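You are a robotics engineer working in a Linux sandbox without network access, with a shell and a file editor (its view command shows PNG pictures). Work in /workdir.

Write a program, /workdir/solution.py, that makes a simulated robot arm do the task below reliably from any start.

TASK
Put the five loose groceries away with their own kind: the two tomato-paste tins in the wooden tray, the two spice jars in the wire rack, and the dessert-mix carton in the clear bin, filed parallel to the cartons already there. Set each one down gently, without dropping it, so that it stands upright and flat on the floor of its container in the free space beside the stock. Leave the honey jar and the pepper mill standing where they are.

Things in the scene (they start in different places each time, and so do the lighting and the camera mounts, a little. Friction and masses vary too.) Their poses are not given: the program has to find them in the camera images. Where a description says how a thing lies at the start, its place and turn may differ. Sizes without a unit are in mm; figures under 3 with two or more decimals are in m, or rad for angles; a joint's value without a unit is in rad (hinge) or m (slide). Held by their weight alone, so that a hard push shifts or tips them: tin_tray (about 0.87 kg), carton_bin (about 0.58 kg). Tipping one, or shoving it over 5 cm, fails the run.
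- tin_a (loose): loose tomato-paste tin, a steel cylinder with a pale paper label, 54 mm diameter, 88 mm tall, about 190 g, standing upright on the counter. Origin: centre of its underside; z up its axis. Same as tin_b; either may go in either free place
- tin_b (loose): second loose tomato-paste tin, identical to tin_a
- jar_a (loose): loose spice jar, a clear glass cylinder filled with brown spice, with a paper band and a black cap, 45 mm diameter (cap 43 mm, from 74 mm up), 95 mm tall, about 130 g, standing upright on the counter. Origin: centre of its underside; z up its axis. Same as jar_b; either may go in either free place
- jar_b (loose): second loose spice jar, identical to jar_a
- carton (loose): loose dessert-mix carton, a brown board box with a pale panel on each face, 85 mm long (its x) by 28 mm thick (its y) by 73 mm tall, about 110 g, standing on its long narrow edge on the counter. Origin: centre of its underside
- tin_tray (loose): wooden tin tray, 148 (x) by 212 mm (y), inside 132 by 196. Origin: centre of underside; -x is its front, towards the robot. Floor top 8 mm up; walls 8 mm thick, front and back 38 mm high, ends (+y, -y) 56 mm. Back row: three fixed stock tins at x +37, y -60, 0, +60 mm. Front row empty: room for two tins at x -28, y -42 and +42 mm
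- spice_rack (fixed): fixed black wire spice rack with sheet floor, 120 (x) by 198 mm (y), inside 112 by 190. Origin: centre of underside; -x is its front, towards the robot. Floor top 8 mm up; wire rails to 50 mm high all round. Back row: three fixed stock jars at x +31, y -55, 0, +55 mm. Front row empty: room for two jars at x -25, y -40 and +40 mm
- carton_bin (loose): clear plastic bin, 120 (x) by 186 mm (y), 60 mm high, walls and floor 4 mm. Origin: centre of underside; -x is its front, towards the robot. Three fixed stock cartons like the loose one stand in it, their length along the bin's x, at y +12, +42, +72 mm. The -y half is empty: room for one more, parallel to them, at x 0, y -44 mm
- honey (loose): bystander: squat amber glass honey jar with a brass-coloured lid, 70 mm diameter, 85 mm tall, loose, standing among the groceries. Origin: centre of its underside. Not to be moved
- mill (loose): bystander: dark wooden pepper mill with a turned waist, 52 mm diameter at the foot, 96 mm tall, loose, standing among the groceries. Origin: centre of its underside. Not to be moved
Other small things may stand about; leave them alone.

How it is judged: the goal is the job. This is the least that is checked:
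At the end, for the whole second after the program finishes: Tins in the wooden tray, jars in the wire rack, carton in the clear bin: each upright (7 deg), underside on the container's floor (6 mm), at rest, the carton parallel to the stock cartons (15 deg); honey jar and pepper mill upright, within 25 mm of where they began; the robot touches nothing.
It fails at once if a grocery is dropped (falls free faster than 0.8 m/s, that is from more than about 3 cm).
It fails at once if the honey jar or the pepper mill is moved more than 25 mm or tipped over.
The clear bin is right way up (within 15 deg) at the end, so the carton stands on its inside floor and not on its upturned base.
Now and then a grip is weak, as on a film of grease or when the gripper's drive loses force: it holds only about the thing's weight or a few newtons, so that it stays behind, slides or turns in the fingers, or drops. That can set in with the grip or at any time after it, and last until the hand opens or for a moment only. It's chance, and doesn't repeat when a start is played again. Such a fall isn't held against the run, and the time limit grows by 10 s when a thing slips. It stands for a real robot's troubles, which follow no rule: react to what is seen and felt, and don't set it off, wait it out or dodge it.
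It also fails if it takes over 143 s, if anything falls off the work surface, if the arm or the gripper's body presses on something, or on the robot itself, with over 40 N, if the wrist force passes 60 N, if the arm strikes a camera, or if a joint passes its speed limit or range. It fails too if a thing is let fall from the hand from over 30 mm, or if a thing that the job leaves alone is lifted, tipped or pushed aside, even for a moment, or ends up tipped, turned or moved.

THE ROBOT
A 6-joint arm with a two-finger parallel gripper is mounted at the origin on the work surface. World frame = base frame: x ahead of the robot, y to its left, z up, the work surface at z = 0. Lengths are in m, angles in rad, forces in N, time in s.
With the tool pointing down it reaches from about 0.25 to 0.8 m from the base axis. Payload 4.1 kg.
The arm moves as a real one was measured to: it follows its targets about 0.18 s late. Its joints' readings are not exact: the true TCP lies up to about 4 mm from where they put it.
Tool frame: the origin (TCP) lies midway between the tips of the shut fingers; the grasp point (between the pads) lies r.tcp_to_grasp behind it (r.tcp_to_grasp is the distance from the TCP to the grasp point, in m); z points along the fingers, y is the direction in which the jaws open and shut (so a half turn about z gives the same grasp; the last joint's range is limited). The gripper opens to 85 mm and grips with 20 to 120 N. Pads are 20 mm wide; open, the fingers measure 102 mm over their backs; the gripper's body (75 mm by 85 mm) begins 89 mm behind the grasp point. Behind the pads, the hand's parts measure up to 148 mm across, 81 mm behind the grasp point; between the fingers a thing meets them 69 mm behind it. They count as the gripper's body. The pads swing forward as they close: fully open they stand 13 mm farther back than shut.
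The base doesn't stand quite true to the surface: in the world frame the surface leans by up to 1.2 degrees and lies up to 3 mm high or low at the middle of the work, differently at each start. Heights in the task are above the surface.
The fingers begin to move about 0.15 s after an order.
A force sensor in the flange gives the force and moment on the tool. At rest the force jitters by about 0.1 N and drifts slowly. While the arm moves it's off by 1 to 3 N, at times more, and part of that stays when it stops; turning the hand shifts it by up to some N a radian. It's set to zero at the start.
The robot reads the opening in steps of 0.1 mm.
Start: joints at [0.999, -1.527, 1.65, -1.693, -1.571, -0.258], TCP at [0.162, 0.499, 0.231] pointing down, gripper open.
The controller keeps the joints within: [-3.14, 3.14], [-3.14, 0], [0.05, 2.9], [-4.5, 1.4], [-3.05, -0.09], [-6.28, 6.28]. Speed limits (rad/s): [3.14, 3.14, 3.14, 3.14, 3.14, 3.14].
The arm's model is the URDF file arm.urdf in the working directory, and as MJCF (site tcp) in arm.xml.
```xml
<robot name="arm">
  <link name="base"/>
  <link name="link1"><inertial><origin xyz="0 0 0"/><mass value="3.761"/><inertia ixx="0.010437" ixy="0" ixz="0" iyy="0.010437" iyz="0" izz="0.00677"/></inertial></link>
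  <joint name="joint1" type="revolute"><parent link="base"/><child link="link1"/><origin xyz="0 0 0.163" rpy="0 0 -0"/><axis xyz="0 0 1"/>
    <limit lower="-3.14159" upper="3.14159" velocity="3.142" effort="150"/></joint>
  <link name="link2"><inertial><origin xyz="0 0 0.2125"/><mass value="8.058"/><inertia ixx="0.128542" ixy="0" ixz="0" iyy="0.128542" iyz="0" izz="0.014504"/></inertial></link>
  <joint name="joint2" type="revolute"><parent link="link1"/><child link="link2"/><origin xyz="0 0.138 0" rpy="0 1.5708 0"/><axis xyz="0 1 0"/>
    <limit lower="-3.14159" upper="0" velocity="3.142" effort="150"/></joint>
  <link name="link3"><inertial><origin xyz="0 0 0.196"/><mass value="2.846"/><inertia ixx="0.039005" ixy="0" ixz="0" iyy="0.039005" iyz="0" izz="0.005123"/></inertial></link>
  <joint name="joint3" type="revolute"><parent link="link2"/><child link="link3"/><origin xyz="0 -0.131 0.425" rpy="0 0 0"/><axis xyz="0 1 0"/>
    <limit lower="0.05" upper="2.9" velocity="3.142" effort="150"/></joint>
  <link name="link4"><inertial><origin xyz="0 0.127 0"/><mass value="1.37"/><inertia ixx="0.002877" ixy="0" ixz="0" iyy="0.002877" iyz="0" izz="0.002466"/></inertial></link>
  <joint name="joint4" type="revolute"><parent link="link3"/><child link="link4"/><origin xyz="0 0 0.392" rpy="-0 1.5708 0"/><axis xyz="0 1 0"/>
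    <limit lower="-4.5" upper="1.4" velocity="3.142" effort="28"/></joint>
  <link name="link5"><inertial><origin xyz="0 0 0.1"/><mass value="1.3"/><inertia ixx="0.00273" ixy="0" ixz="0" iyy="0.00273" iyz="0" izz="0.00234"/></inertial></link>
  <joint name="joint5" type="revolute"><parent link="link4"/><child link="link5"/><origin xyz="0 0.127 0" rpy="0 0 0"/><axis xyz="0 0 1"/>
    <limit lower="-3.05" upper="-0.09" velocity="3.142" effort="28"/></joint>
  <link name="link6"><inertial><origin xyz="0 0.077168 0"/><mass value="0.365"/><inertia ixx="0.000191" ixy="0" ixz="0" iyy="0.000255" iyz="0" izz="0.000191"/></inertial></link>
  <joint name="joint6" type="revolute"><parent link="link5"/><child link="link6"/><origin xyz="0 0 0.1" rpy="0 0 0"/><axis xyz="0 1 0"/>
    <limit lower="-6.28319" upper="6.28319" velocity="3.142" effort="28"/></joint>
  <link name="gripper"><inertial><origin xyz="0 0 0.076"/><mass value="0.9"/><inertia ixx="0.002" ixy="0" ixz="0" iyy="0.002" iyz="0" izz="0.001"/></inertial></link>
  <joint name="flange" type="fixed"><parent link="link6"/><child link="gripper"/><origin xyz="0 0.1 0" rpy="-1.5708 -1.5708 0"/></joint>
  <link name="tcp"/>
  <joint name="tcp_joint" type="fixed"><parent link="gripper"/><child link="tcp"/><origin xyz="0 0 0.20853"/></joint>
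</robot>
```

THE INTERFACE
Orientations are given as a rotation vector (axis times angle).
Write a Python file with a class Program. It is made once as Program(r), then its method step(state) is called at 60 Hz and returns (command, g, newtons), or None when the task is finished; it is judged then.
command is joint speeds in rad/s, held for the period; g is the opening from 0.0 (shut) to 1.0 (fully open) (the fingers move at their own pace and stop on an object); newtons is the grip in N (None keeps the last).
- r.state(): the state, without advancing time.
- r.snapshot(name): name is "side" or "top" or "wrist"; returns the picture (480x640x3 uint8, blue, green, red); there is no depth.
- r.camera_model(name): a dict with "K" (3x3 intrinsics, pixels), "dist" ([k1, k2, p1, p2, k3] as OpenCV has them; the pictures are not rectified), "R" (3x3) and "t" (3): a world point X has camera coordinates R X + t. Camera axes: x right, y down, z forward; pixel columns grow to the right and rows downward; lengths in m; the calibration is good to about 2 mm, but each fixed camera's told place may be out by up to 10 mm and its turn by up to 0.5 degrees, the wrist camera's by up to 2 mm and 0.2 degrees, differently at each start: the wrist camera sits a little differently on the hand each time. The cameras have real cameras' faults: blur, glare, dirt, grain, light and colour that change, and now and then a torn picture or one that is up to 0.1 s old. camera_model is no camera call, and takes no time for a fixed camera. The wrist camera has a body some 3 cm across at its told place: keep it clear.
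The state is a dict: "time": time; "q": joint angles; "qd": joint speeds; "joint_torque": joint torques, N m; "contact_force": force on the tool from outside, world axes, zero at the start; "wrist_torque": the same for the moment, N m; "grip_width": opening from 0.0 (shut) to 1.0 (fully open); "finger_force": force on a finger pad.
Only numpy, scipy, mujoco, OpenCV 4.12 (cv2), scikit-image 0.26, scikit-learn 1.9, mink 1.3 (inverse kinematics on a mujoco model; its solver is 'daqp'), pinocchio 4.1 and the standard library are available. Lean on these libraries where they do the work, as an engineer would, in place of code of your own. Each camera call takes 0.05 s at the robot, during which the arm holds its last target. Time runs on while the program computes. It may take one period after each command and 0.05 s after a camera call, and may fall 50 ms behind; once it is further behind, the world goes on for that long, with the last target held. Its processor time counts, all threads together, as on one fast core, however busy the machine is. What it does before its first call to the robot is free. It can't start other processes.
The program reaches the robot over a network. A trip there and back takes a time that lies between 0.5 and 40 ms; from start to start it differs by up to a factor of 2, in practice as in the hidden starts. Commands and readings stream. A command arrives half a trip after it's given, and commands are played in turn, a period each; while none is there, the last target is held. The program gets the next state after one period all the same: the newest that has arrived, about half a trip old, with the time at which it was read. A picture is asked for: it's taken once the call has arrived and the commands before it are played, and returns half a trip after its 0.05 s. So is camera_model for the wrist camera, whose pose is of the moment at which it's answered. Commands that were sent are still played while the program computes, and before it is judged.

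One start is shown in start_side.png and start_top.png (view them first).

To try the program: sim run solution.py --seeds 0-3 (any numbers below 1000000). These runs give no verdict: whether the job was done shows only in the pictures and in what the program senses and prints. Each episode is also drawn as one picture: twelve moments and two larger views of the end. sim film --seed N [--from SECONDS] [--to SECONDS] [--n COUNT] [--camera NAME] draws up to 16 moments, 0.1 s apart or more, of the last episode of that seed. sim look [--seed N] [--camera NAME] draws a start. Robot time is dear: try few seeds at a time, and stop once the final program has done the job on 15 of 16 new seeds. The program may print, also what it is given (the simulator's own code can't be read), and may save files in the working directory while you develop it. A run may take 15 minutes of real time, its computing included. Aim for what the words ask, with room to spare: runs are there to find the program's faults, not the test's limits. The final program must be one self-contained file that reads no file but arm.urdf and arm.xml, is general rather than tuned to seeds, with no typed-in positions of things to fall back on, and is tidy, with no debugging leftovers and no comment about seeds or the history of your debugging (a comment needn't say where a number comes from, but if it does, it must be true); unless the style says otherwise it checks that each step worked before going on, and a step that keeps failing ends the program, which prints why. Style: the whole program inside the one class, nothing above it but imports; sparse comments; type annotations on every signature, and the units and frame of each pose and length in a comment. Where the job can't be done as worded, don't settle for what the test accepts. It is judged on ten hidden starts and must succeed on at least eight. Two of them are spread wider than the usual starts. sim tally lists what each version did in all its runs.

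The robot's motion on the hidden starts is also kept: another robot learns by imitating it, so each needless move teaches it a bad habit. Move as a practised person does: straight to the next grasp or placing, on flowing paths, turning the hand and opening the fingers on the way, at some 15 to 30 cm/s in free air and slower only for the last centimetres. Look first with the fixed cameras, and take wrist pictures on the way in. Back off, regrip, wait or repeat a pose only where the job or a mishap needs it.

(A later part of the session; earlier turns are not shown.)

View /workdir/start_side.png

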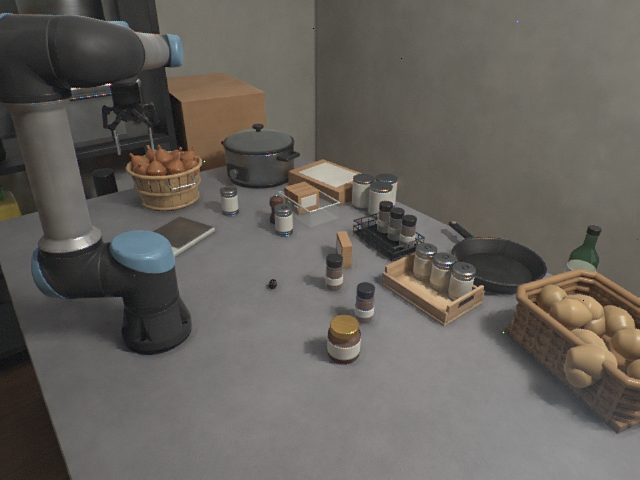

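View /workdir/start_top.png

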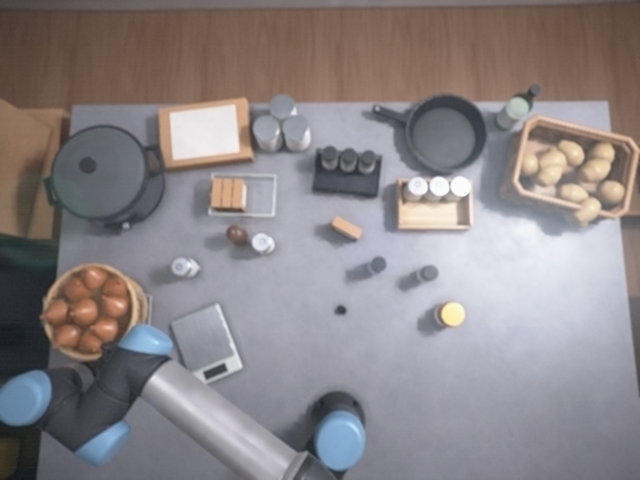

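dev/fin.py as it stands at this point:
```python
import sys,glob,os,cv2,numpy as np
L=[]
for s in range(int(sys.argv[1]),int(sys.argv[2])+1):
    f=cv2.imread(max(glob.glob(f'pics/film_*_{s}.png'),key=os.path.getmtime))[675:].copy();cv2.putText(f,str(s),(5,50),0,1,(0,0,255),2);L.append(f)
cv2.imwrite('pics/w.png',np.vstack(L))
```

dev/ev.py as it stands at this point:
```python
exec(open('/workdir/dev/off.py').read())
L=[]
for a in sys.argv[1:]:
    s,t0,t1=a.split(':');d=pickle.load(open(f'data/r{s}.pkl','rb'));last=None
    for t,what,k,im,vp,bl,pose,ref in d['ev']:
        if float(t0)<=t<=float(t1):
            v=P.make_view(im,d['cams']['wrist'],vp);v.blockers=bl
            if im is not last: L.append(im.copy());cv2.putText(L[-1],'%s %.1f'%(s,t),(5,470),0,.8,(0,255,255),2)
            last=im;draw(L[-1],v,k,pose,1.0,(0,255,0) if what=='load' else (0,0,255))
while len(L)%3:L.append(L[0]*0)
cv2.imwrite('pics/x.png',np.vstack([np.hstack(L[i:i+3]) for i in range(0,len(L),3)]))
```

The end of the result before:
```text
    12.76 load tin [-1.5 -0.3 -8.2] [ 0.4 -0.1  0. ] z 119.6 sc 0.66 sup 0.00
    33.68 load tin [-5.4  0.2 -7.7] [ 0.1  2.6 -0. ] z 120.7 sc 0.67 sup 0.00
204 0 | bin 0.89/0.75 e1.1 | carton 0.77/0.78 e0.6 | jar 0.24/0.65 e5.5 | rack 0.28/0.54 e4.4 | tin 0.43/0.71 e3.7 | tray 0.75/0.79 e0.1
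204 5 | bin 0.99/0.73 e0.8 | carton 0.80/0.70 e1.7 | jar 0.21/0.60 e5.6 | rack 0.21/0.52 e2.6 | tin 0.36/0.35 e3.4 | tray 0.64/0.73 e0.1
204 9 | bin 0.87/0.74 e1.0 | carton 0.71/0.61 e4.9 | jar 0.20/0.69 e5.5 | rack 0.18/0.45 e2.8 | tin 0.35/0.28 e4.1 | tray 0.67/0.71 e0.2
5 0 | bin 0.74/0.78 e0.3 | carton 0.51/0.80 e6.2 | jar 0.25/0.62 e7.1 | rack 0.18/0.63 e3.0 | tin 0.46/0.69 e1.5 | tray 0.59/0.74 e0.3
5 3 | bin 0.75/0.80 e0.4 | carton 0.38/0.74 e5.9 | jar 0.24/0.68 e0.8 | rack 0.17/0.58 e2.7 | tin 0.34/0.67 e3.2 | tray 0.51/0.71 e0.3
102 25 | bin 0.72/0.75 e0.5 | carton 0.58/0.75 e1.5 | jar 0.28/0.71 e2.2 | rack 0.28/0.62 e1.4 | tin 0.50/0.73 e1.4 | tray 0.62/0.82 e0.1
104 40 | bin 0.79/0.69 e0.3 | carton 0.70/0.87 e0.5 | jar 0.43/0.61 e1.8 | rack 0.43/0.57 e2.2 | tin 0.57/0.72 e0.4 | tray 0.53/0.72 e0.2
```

```bash
cd /workdir; md5sum solution.py; sim run solution.py --seeds 300-303 | tee final.log | grep -v drawn; python3 dev/fin.py 300 303
```

View /workdir/pics/w.png

```text
af9f9644cef194ced364b9ec7c88d885  solution.py
seed 300: ran (36.03 s, 1.1 s of it while the program computed)
  peaks (forces smoothed over 0.04 s; joint_speed as a share of its limit): {'wrist_N': 11.87, 'joint_speed': 0.33}
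seed 301: ran (43.25 s, 0.92 s of it while the program computed)
  peaks (forces smoothed over 0.04 s; joint_speed as a share of its limit): {'wrist_N': 13.43, 'joint_speed': 0.24}
  printed:
    jar: the grip is weak
seed 302: ran (36.97 s, 1.29 s of it while the program computed)
  peaks (forces smoothed over 0.04 s; joint_speed as a share of its limit): {'wrist_N': 13.22, 'joint_speed': 0.27}
seed 303: ran (37.64 s, 1.27 s of it while the program computed)
  peaks (forces smoothed over 0.04 s; joint_speed as a share of its limit): {'wrist_N': 12.98, 'joint_speed': 0.49}
4 run
```

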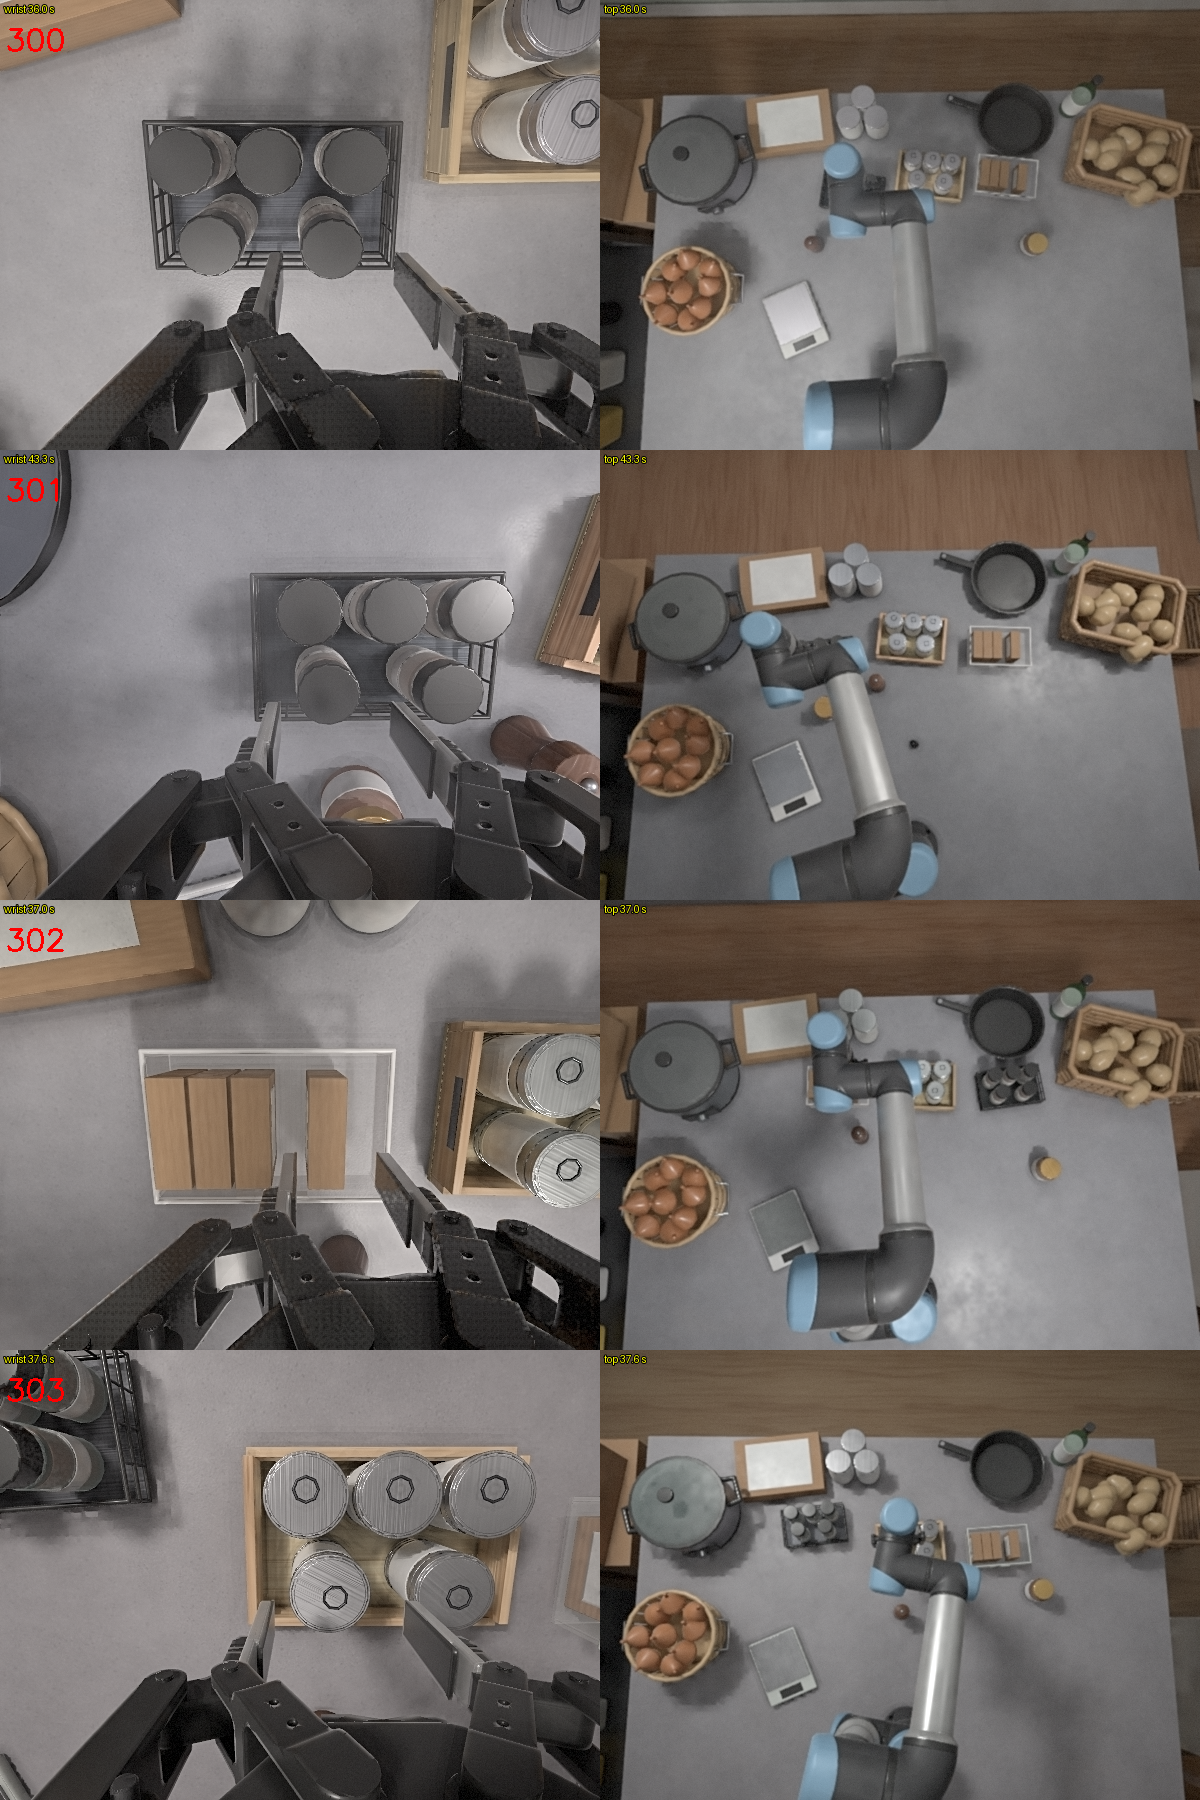

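```bash
cd /workdir; sim run solution.py --seeds 304-307 | tee -a final.log | grep -v drawn; python3 dev/fin.py 304 307
```

View /workdir/pics/w.png

```text
seed 304: ran (37.87 s, 1.02 s of it while the program computed)
  peaks (forces smoothed over 0.04 s; joint_speed as a share of its limit): {'wrist_N': 13.76, 'joint_speed': 0.41}
  printed:
    carton: the grip is weak
seed 305: ran (41.48 s, 1.29 s of it while the program computed)
  peaks (forces smoothed over 0.04 s; joint_speed as a share of its limit): {'wrist_N': 15.25, 'joint_speed': 0.25}
seed 306: ran (43.63 s, 1.32 s of it while the program computed)
  peaks (forces smoothed over 0.04 s; joint_speed as a share of its limit): {'wrist_N': 18.99, 'joint_speed': 0.54}
  printed:
    carton: the grip is weak
    jar: the grip is weak
seed 307: ran (37.59 s, 0.96 s of it while the program computed)
  peaks (forces smoothed over 0.04 s; joint_speed as a share of its limit): {'wrist_N': 12.72, 'joint_speed': 0.24}
  printed:
    carton: the grip is weak
4 run
```

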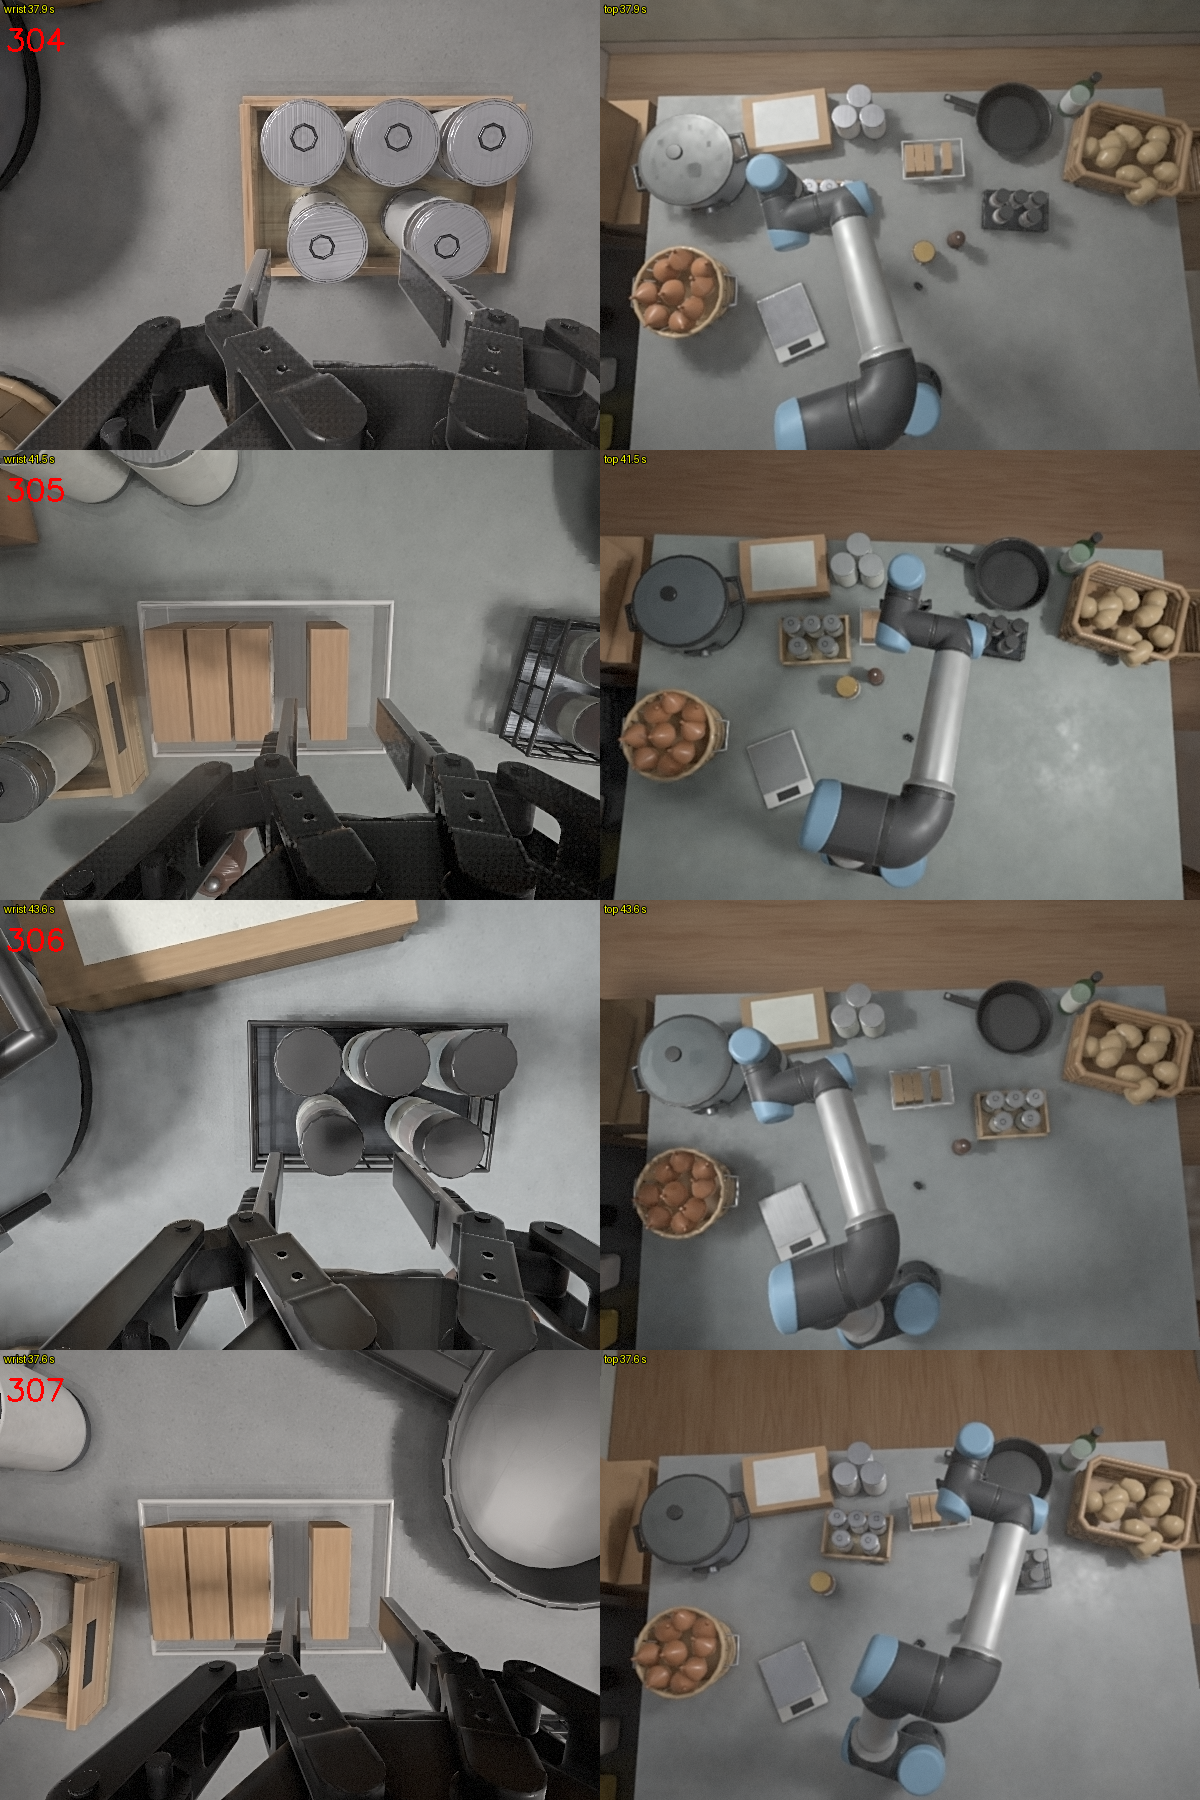

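```bash
cd /workdir; sim run solution.py --seeds 308-311 | tee -a final.log | grep -v drawn; python3 dev/fin.py 308 311
```

View /workdir/pics/w.png

```text
seed 308: ran (39.18 s, 1.06 s of it while the program computed)
  peaks (forces smoothed over 0.04 s; joint_speed as a share of its limit): {'wrist_N': 25.8, 'joint_speed': 0.48}
  printed:
    jar: the grip is weak
seed 309: ran (36.13 s, 1.12 s of it while the program computed)
  peaks (forces smoothed over 0.04 s; joint_speed as a share of its limit): {'wrist_N': 16.03, 'joint_speed': 0.27}
seed 310: ran (38.66 s, 1.02 s of it while the program computed)
  peaks (forces smoothed over 0.04 s; joint_speed as a share of its limit): {'wrist_N': 10.8, 'joint_speed': 0.25}
seed 311: ran (37.96 s, 1.0 s of it while the program computed)
  peaks (forces smoothed over 0.04 s; joint_speed as a share of its limit): {'wrist_N': 12.48, 'joint_speed': 0.31}
4 run
```

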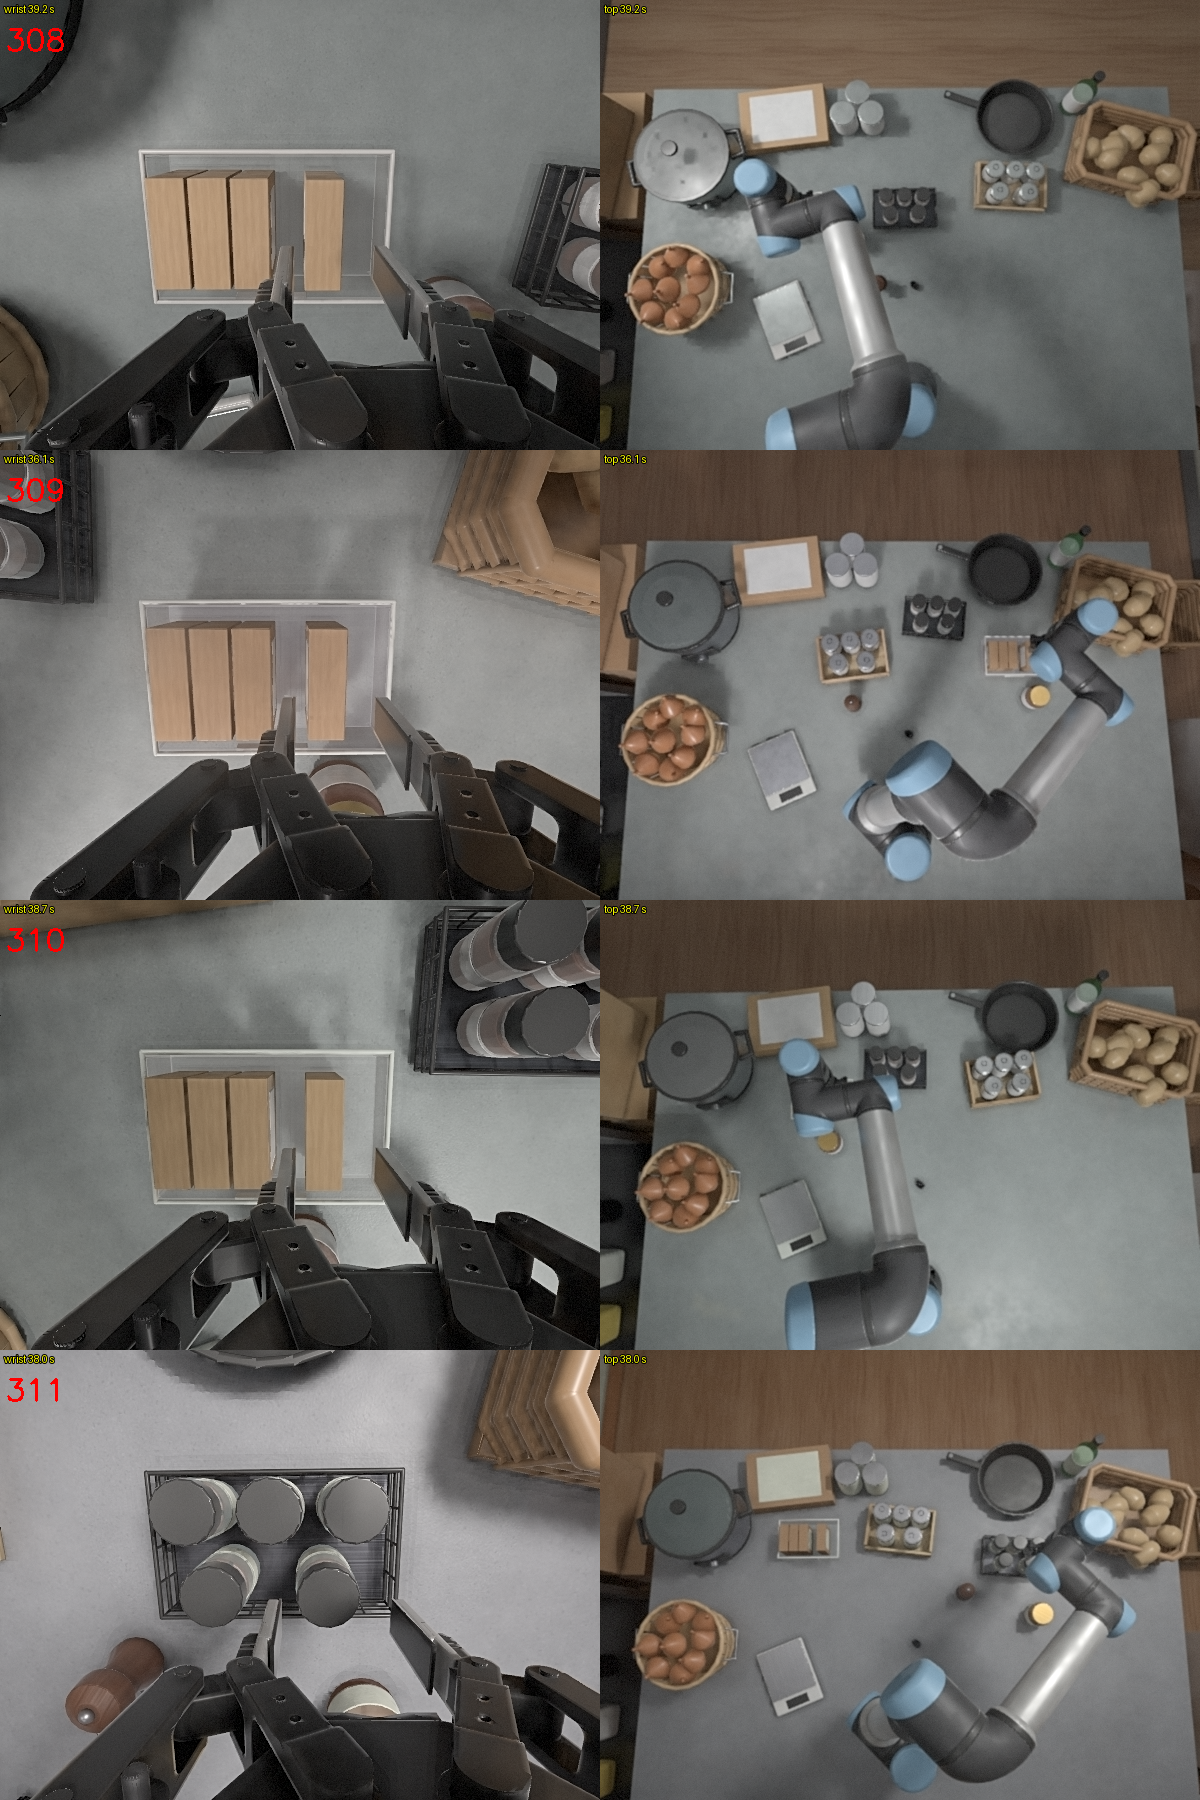

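```bash
cd /workdir; sim run solution.py --seeds 312-315 | tee -a final.log | grep -v drawn; python3 dev/fin.py 312 315
python3 - <<'E'
import re,subprocess,cv2,numpy as np
L=[]
for s,t in re.findall(r'seed (\d+): \D*([\d.]+) s',open('final.log').read()):
    o=subprocess.run(f'sim film --seed {s} --camera side --from {float(t)-.15:.2f} --to {t} --n 1',shell=True,capture_output=True,text=True).stdout
    f=cv2.imread(re.search(r'/\S+png',o)[0]);h=f.shape[0];f=cv2.resize(f[:,:h*4//3],(640,480))[130:370,170:530];f=cv2.resize(f,None,fx=1.35,fy=1.35);cv2.putText(f,s,(5,25),0,.9,(0,0,255),2);L.append(f)
cv2.imwrite('pics/x.png',np.vstack([np.hstack(L[i:i+4]) for i in range(0,16,4)]))
E
sim tally | tail -8; md5sum solution.py
```

View /workdir/pics/w.png

View /workdir/pics/x.png

```text
seed 312: ran (36.31 s, 1.09 s of it while the program computed)
  peaks (forces smoothed over 0.04 s; joint_speed as a share of its limit): {'wrist_N': 15.16, 'joint_speed': 0.22}
seed 313: ran (41.53 s, 1.15 s of it while the program computed)
  peaks (forces smoothed over 0.04 s; joint_speed as a share of its limit): {'wrist_N': 14.57, 'joint_speed': 0.25}
seed 314: ran (35.21 s, 1.0 s of it while the program computed)
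  peaks (forces smoothed over 0.04 s; joint_speed as a share of its limit): {'wrist_N': 14.63, 'joint_speed': 0.43}
seed 315: ran (36.58 s, 0.94 s of it while the program computed)
  peaks (forces smoothed over 0.04 s; joint_speed as a share of its limit): {'wrist_N': 12.91, 'joint_speed': 0.37}
4 run
version 13, dev/full.py: 2 runs, on seeds 16-17; peak wrist force 16 N, highest fall 0 mm, largest shift of a thing to be left alone 0 mm
version 14, dev/full.py: 6 runs, on seeds 100-105; peak wrist force 22 N, highest fall 0 mm, largest shift of a thing to be left alone 0 mm
version 15, dev/full.py: 4 runs, on seeds 18-21; peak wrist force 63 N, highest fall 90 mm, largest shift of a thing to be left alone 0 mm
version 16, dev/full.py: 4 runs, on seeds 19-22; peak wrist force 40 N, highest fall 93 mm, largest shift of a thing to be left alone 4 mm
version 17, dev/full.py: 4 runs, on seeds 23-26; peak wrist force 57 N, highest fall 83 mm, largest shift of a thing to be left alone 0 mm
version 18, solution.py: 8 runs, on seeds 200-207; peak wrist force 19 N, highest fall 0 mm, largest shift of a thing to be left alone 0 mm
version 19, dev/full.py: 1 runs, on seeds 204; peak wrist force 12 N, highest fall 0 mm, largest shift of a thing to be left alone 0 mm
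version 20, solution.py as it stands: 16 runs, on seeds 300-315; peak wrist force 26 N, highest fall 0 mm, largest shift of a thing to be left alone 0 mm
af9f9644cef194ced364b9ec7c88d885  solution.py
```

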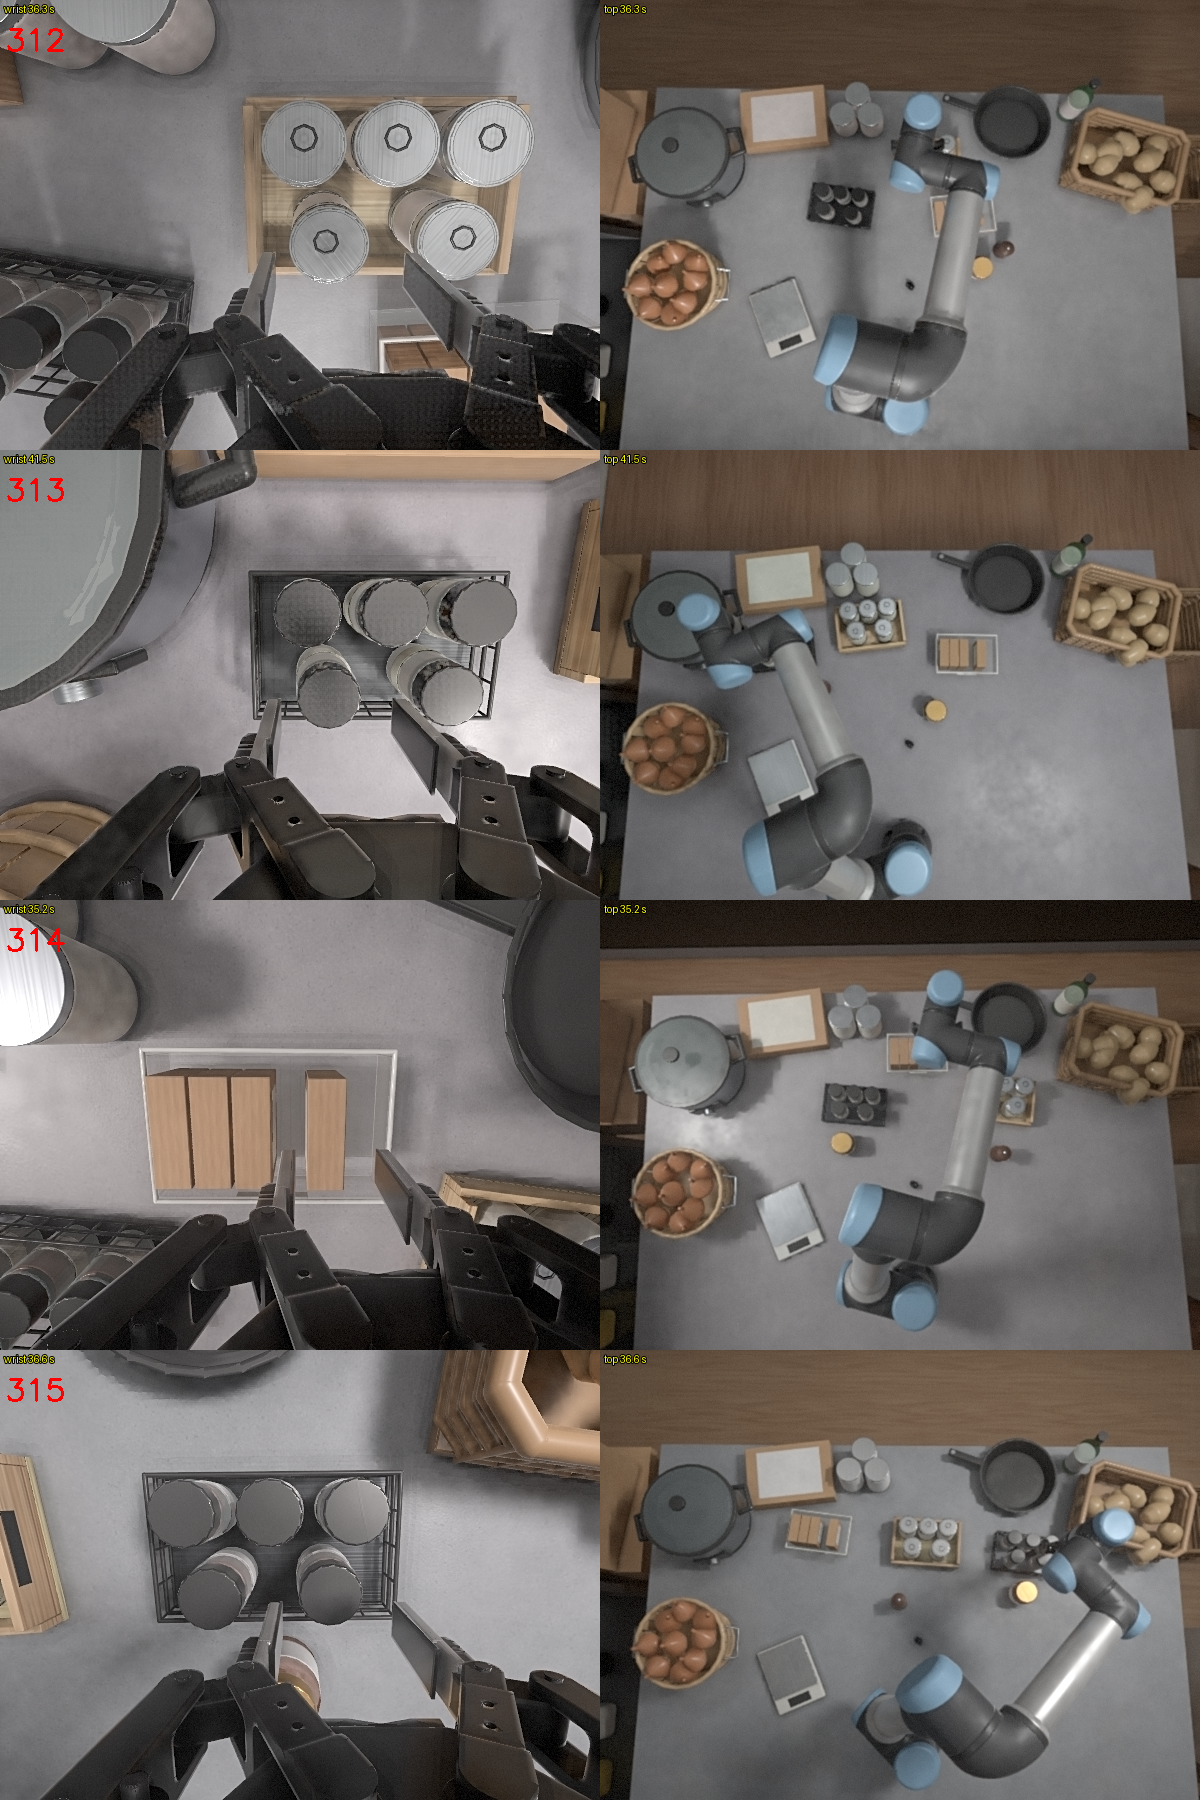

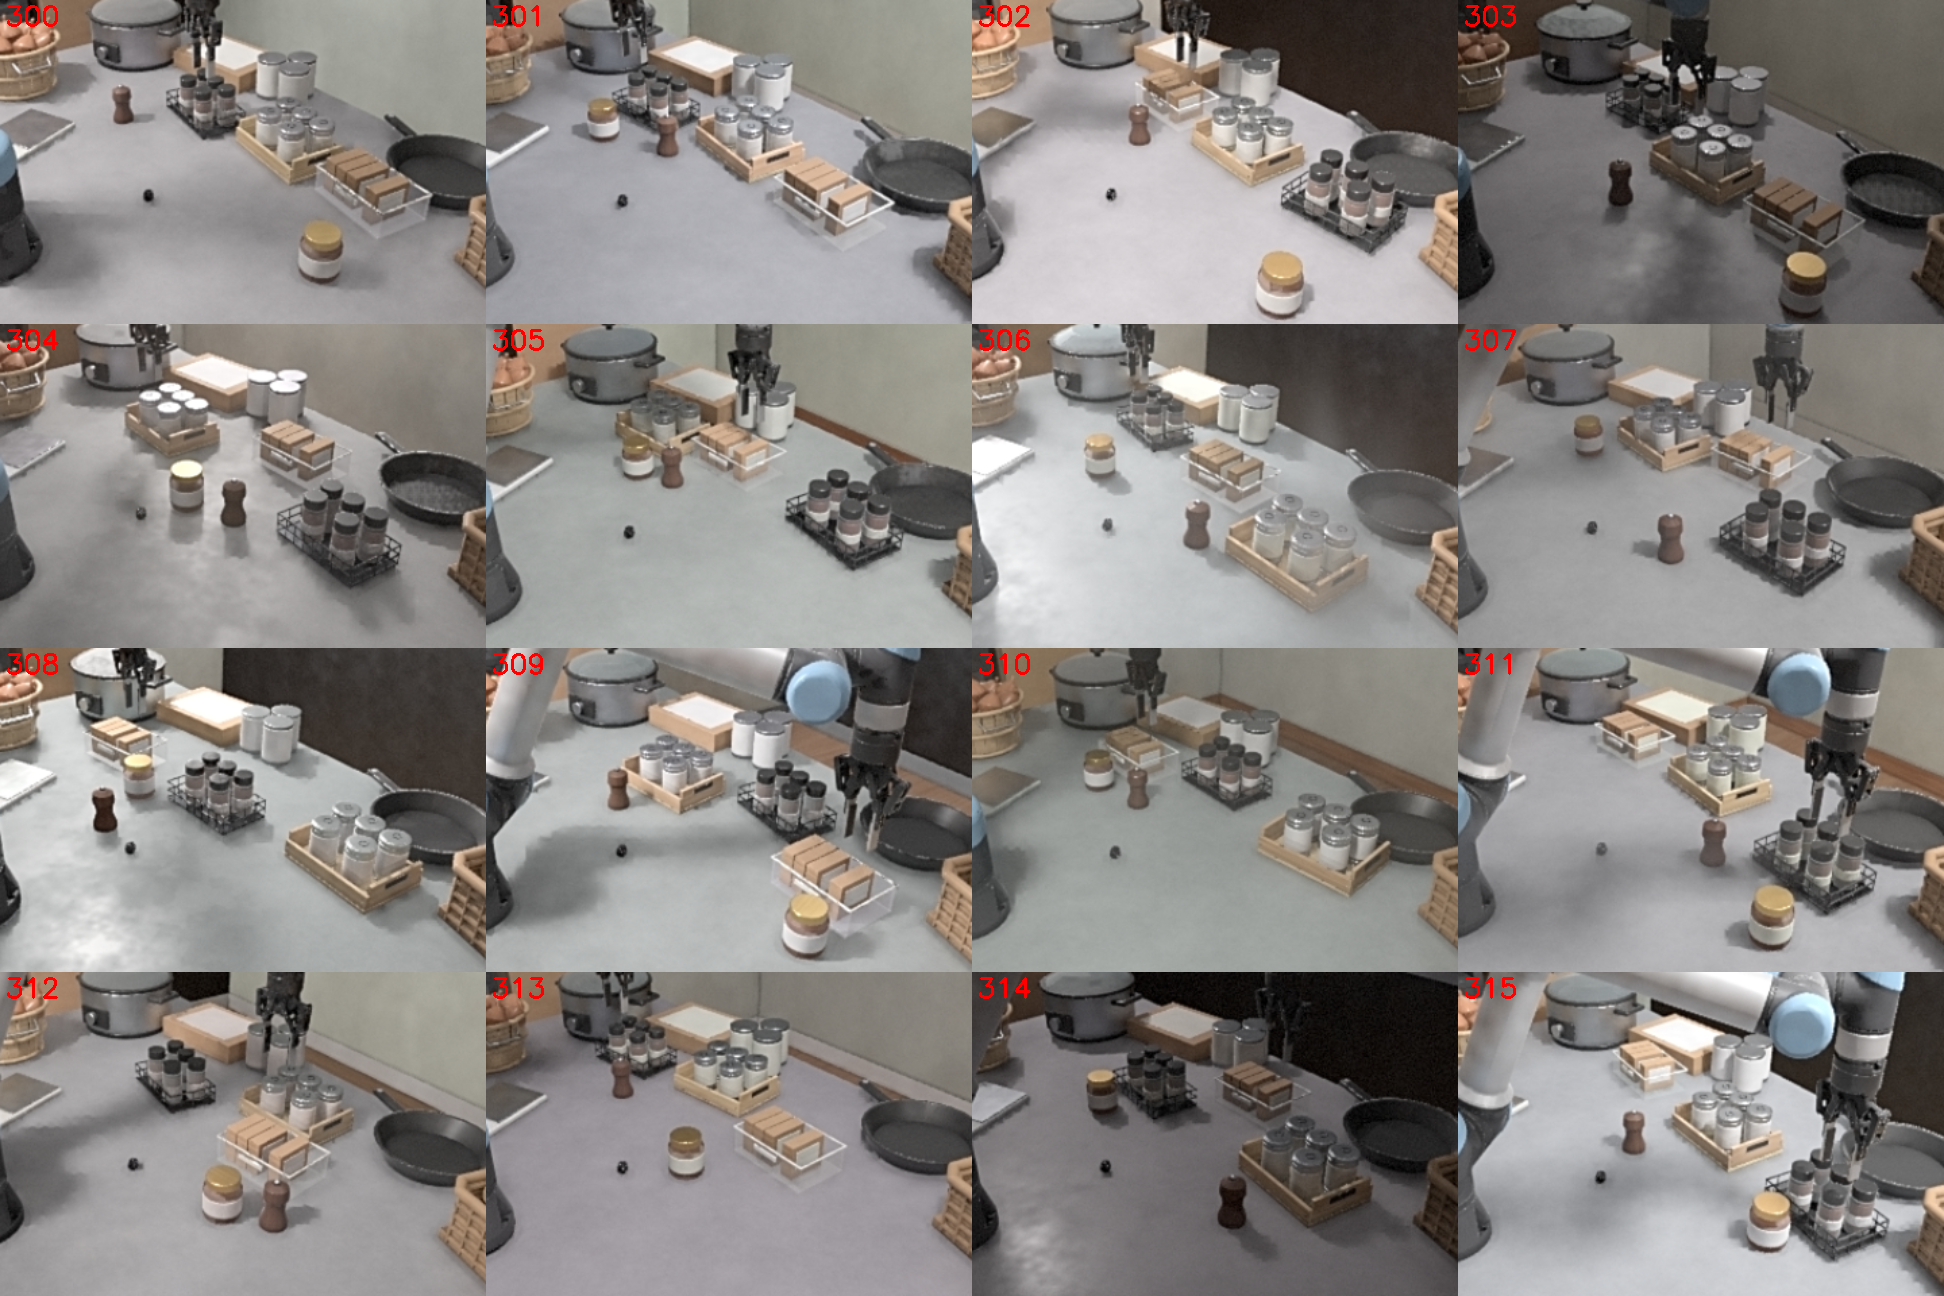

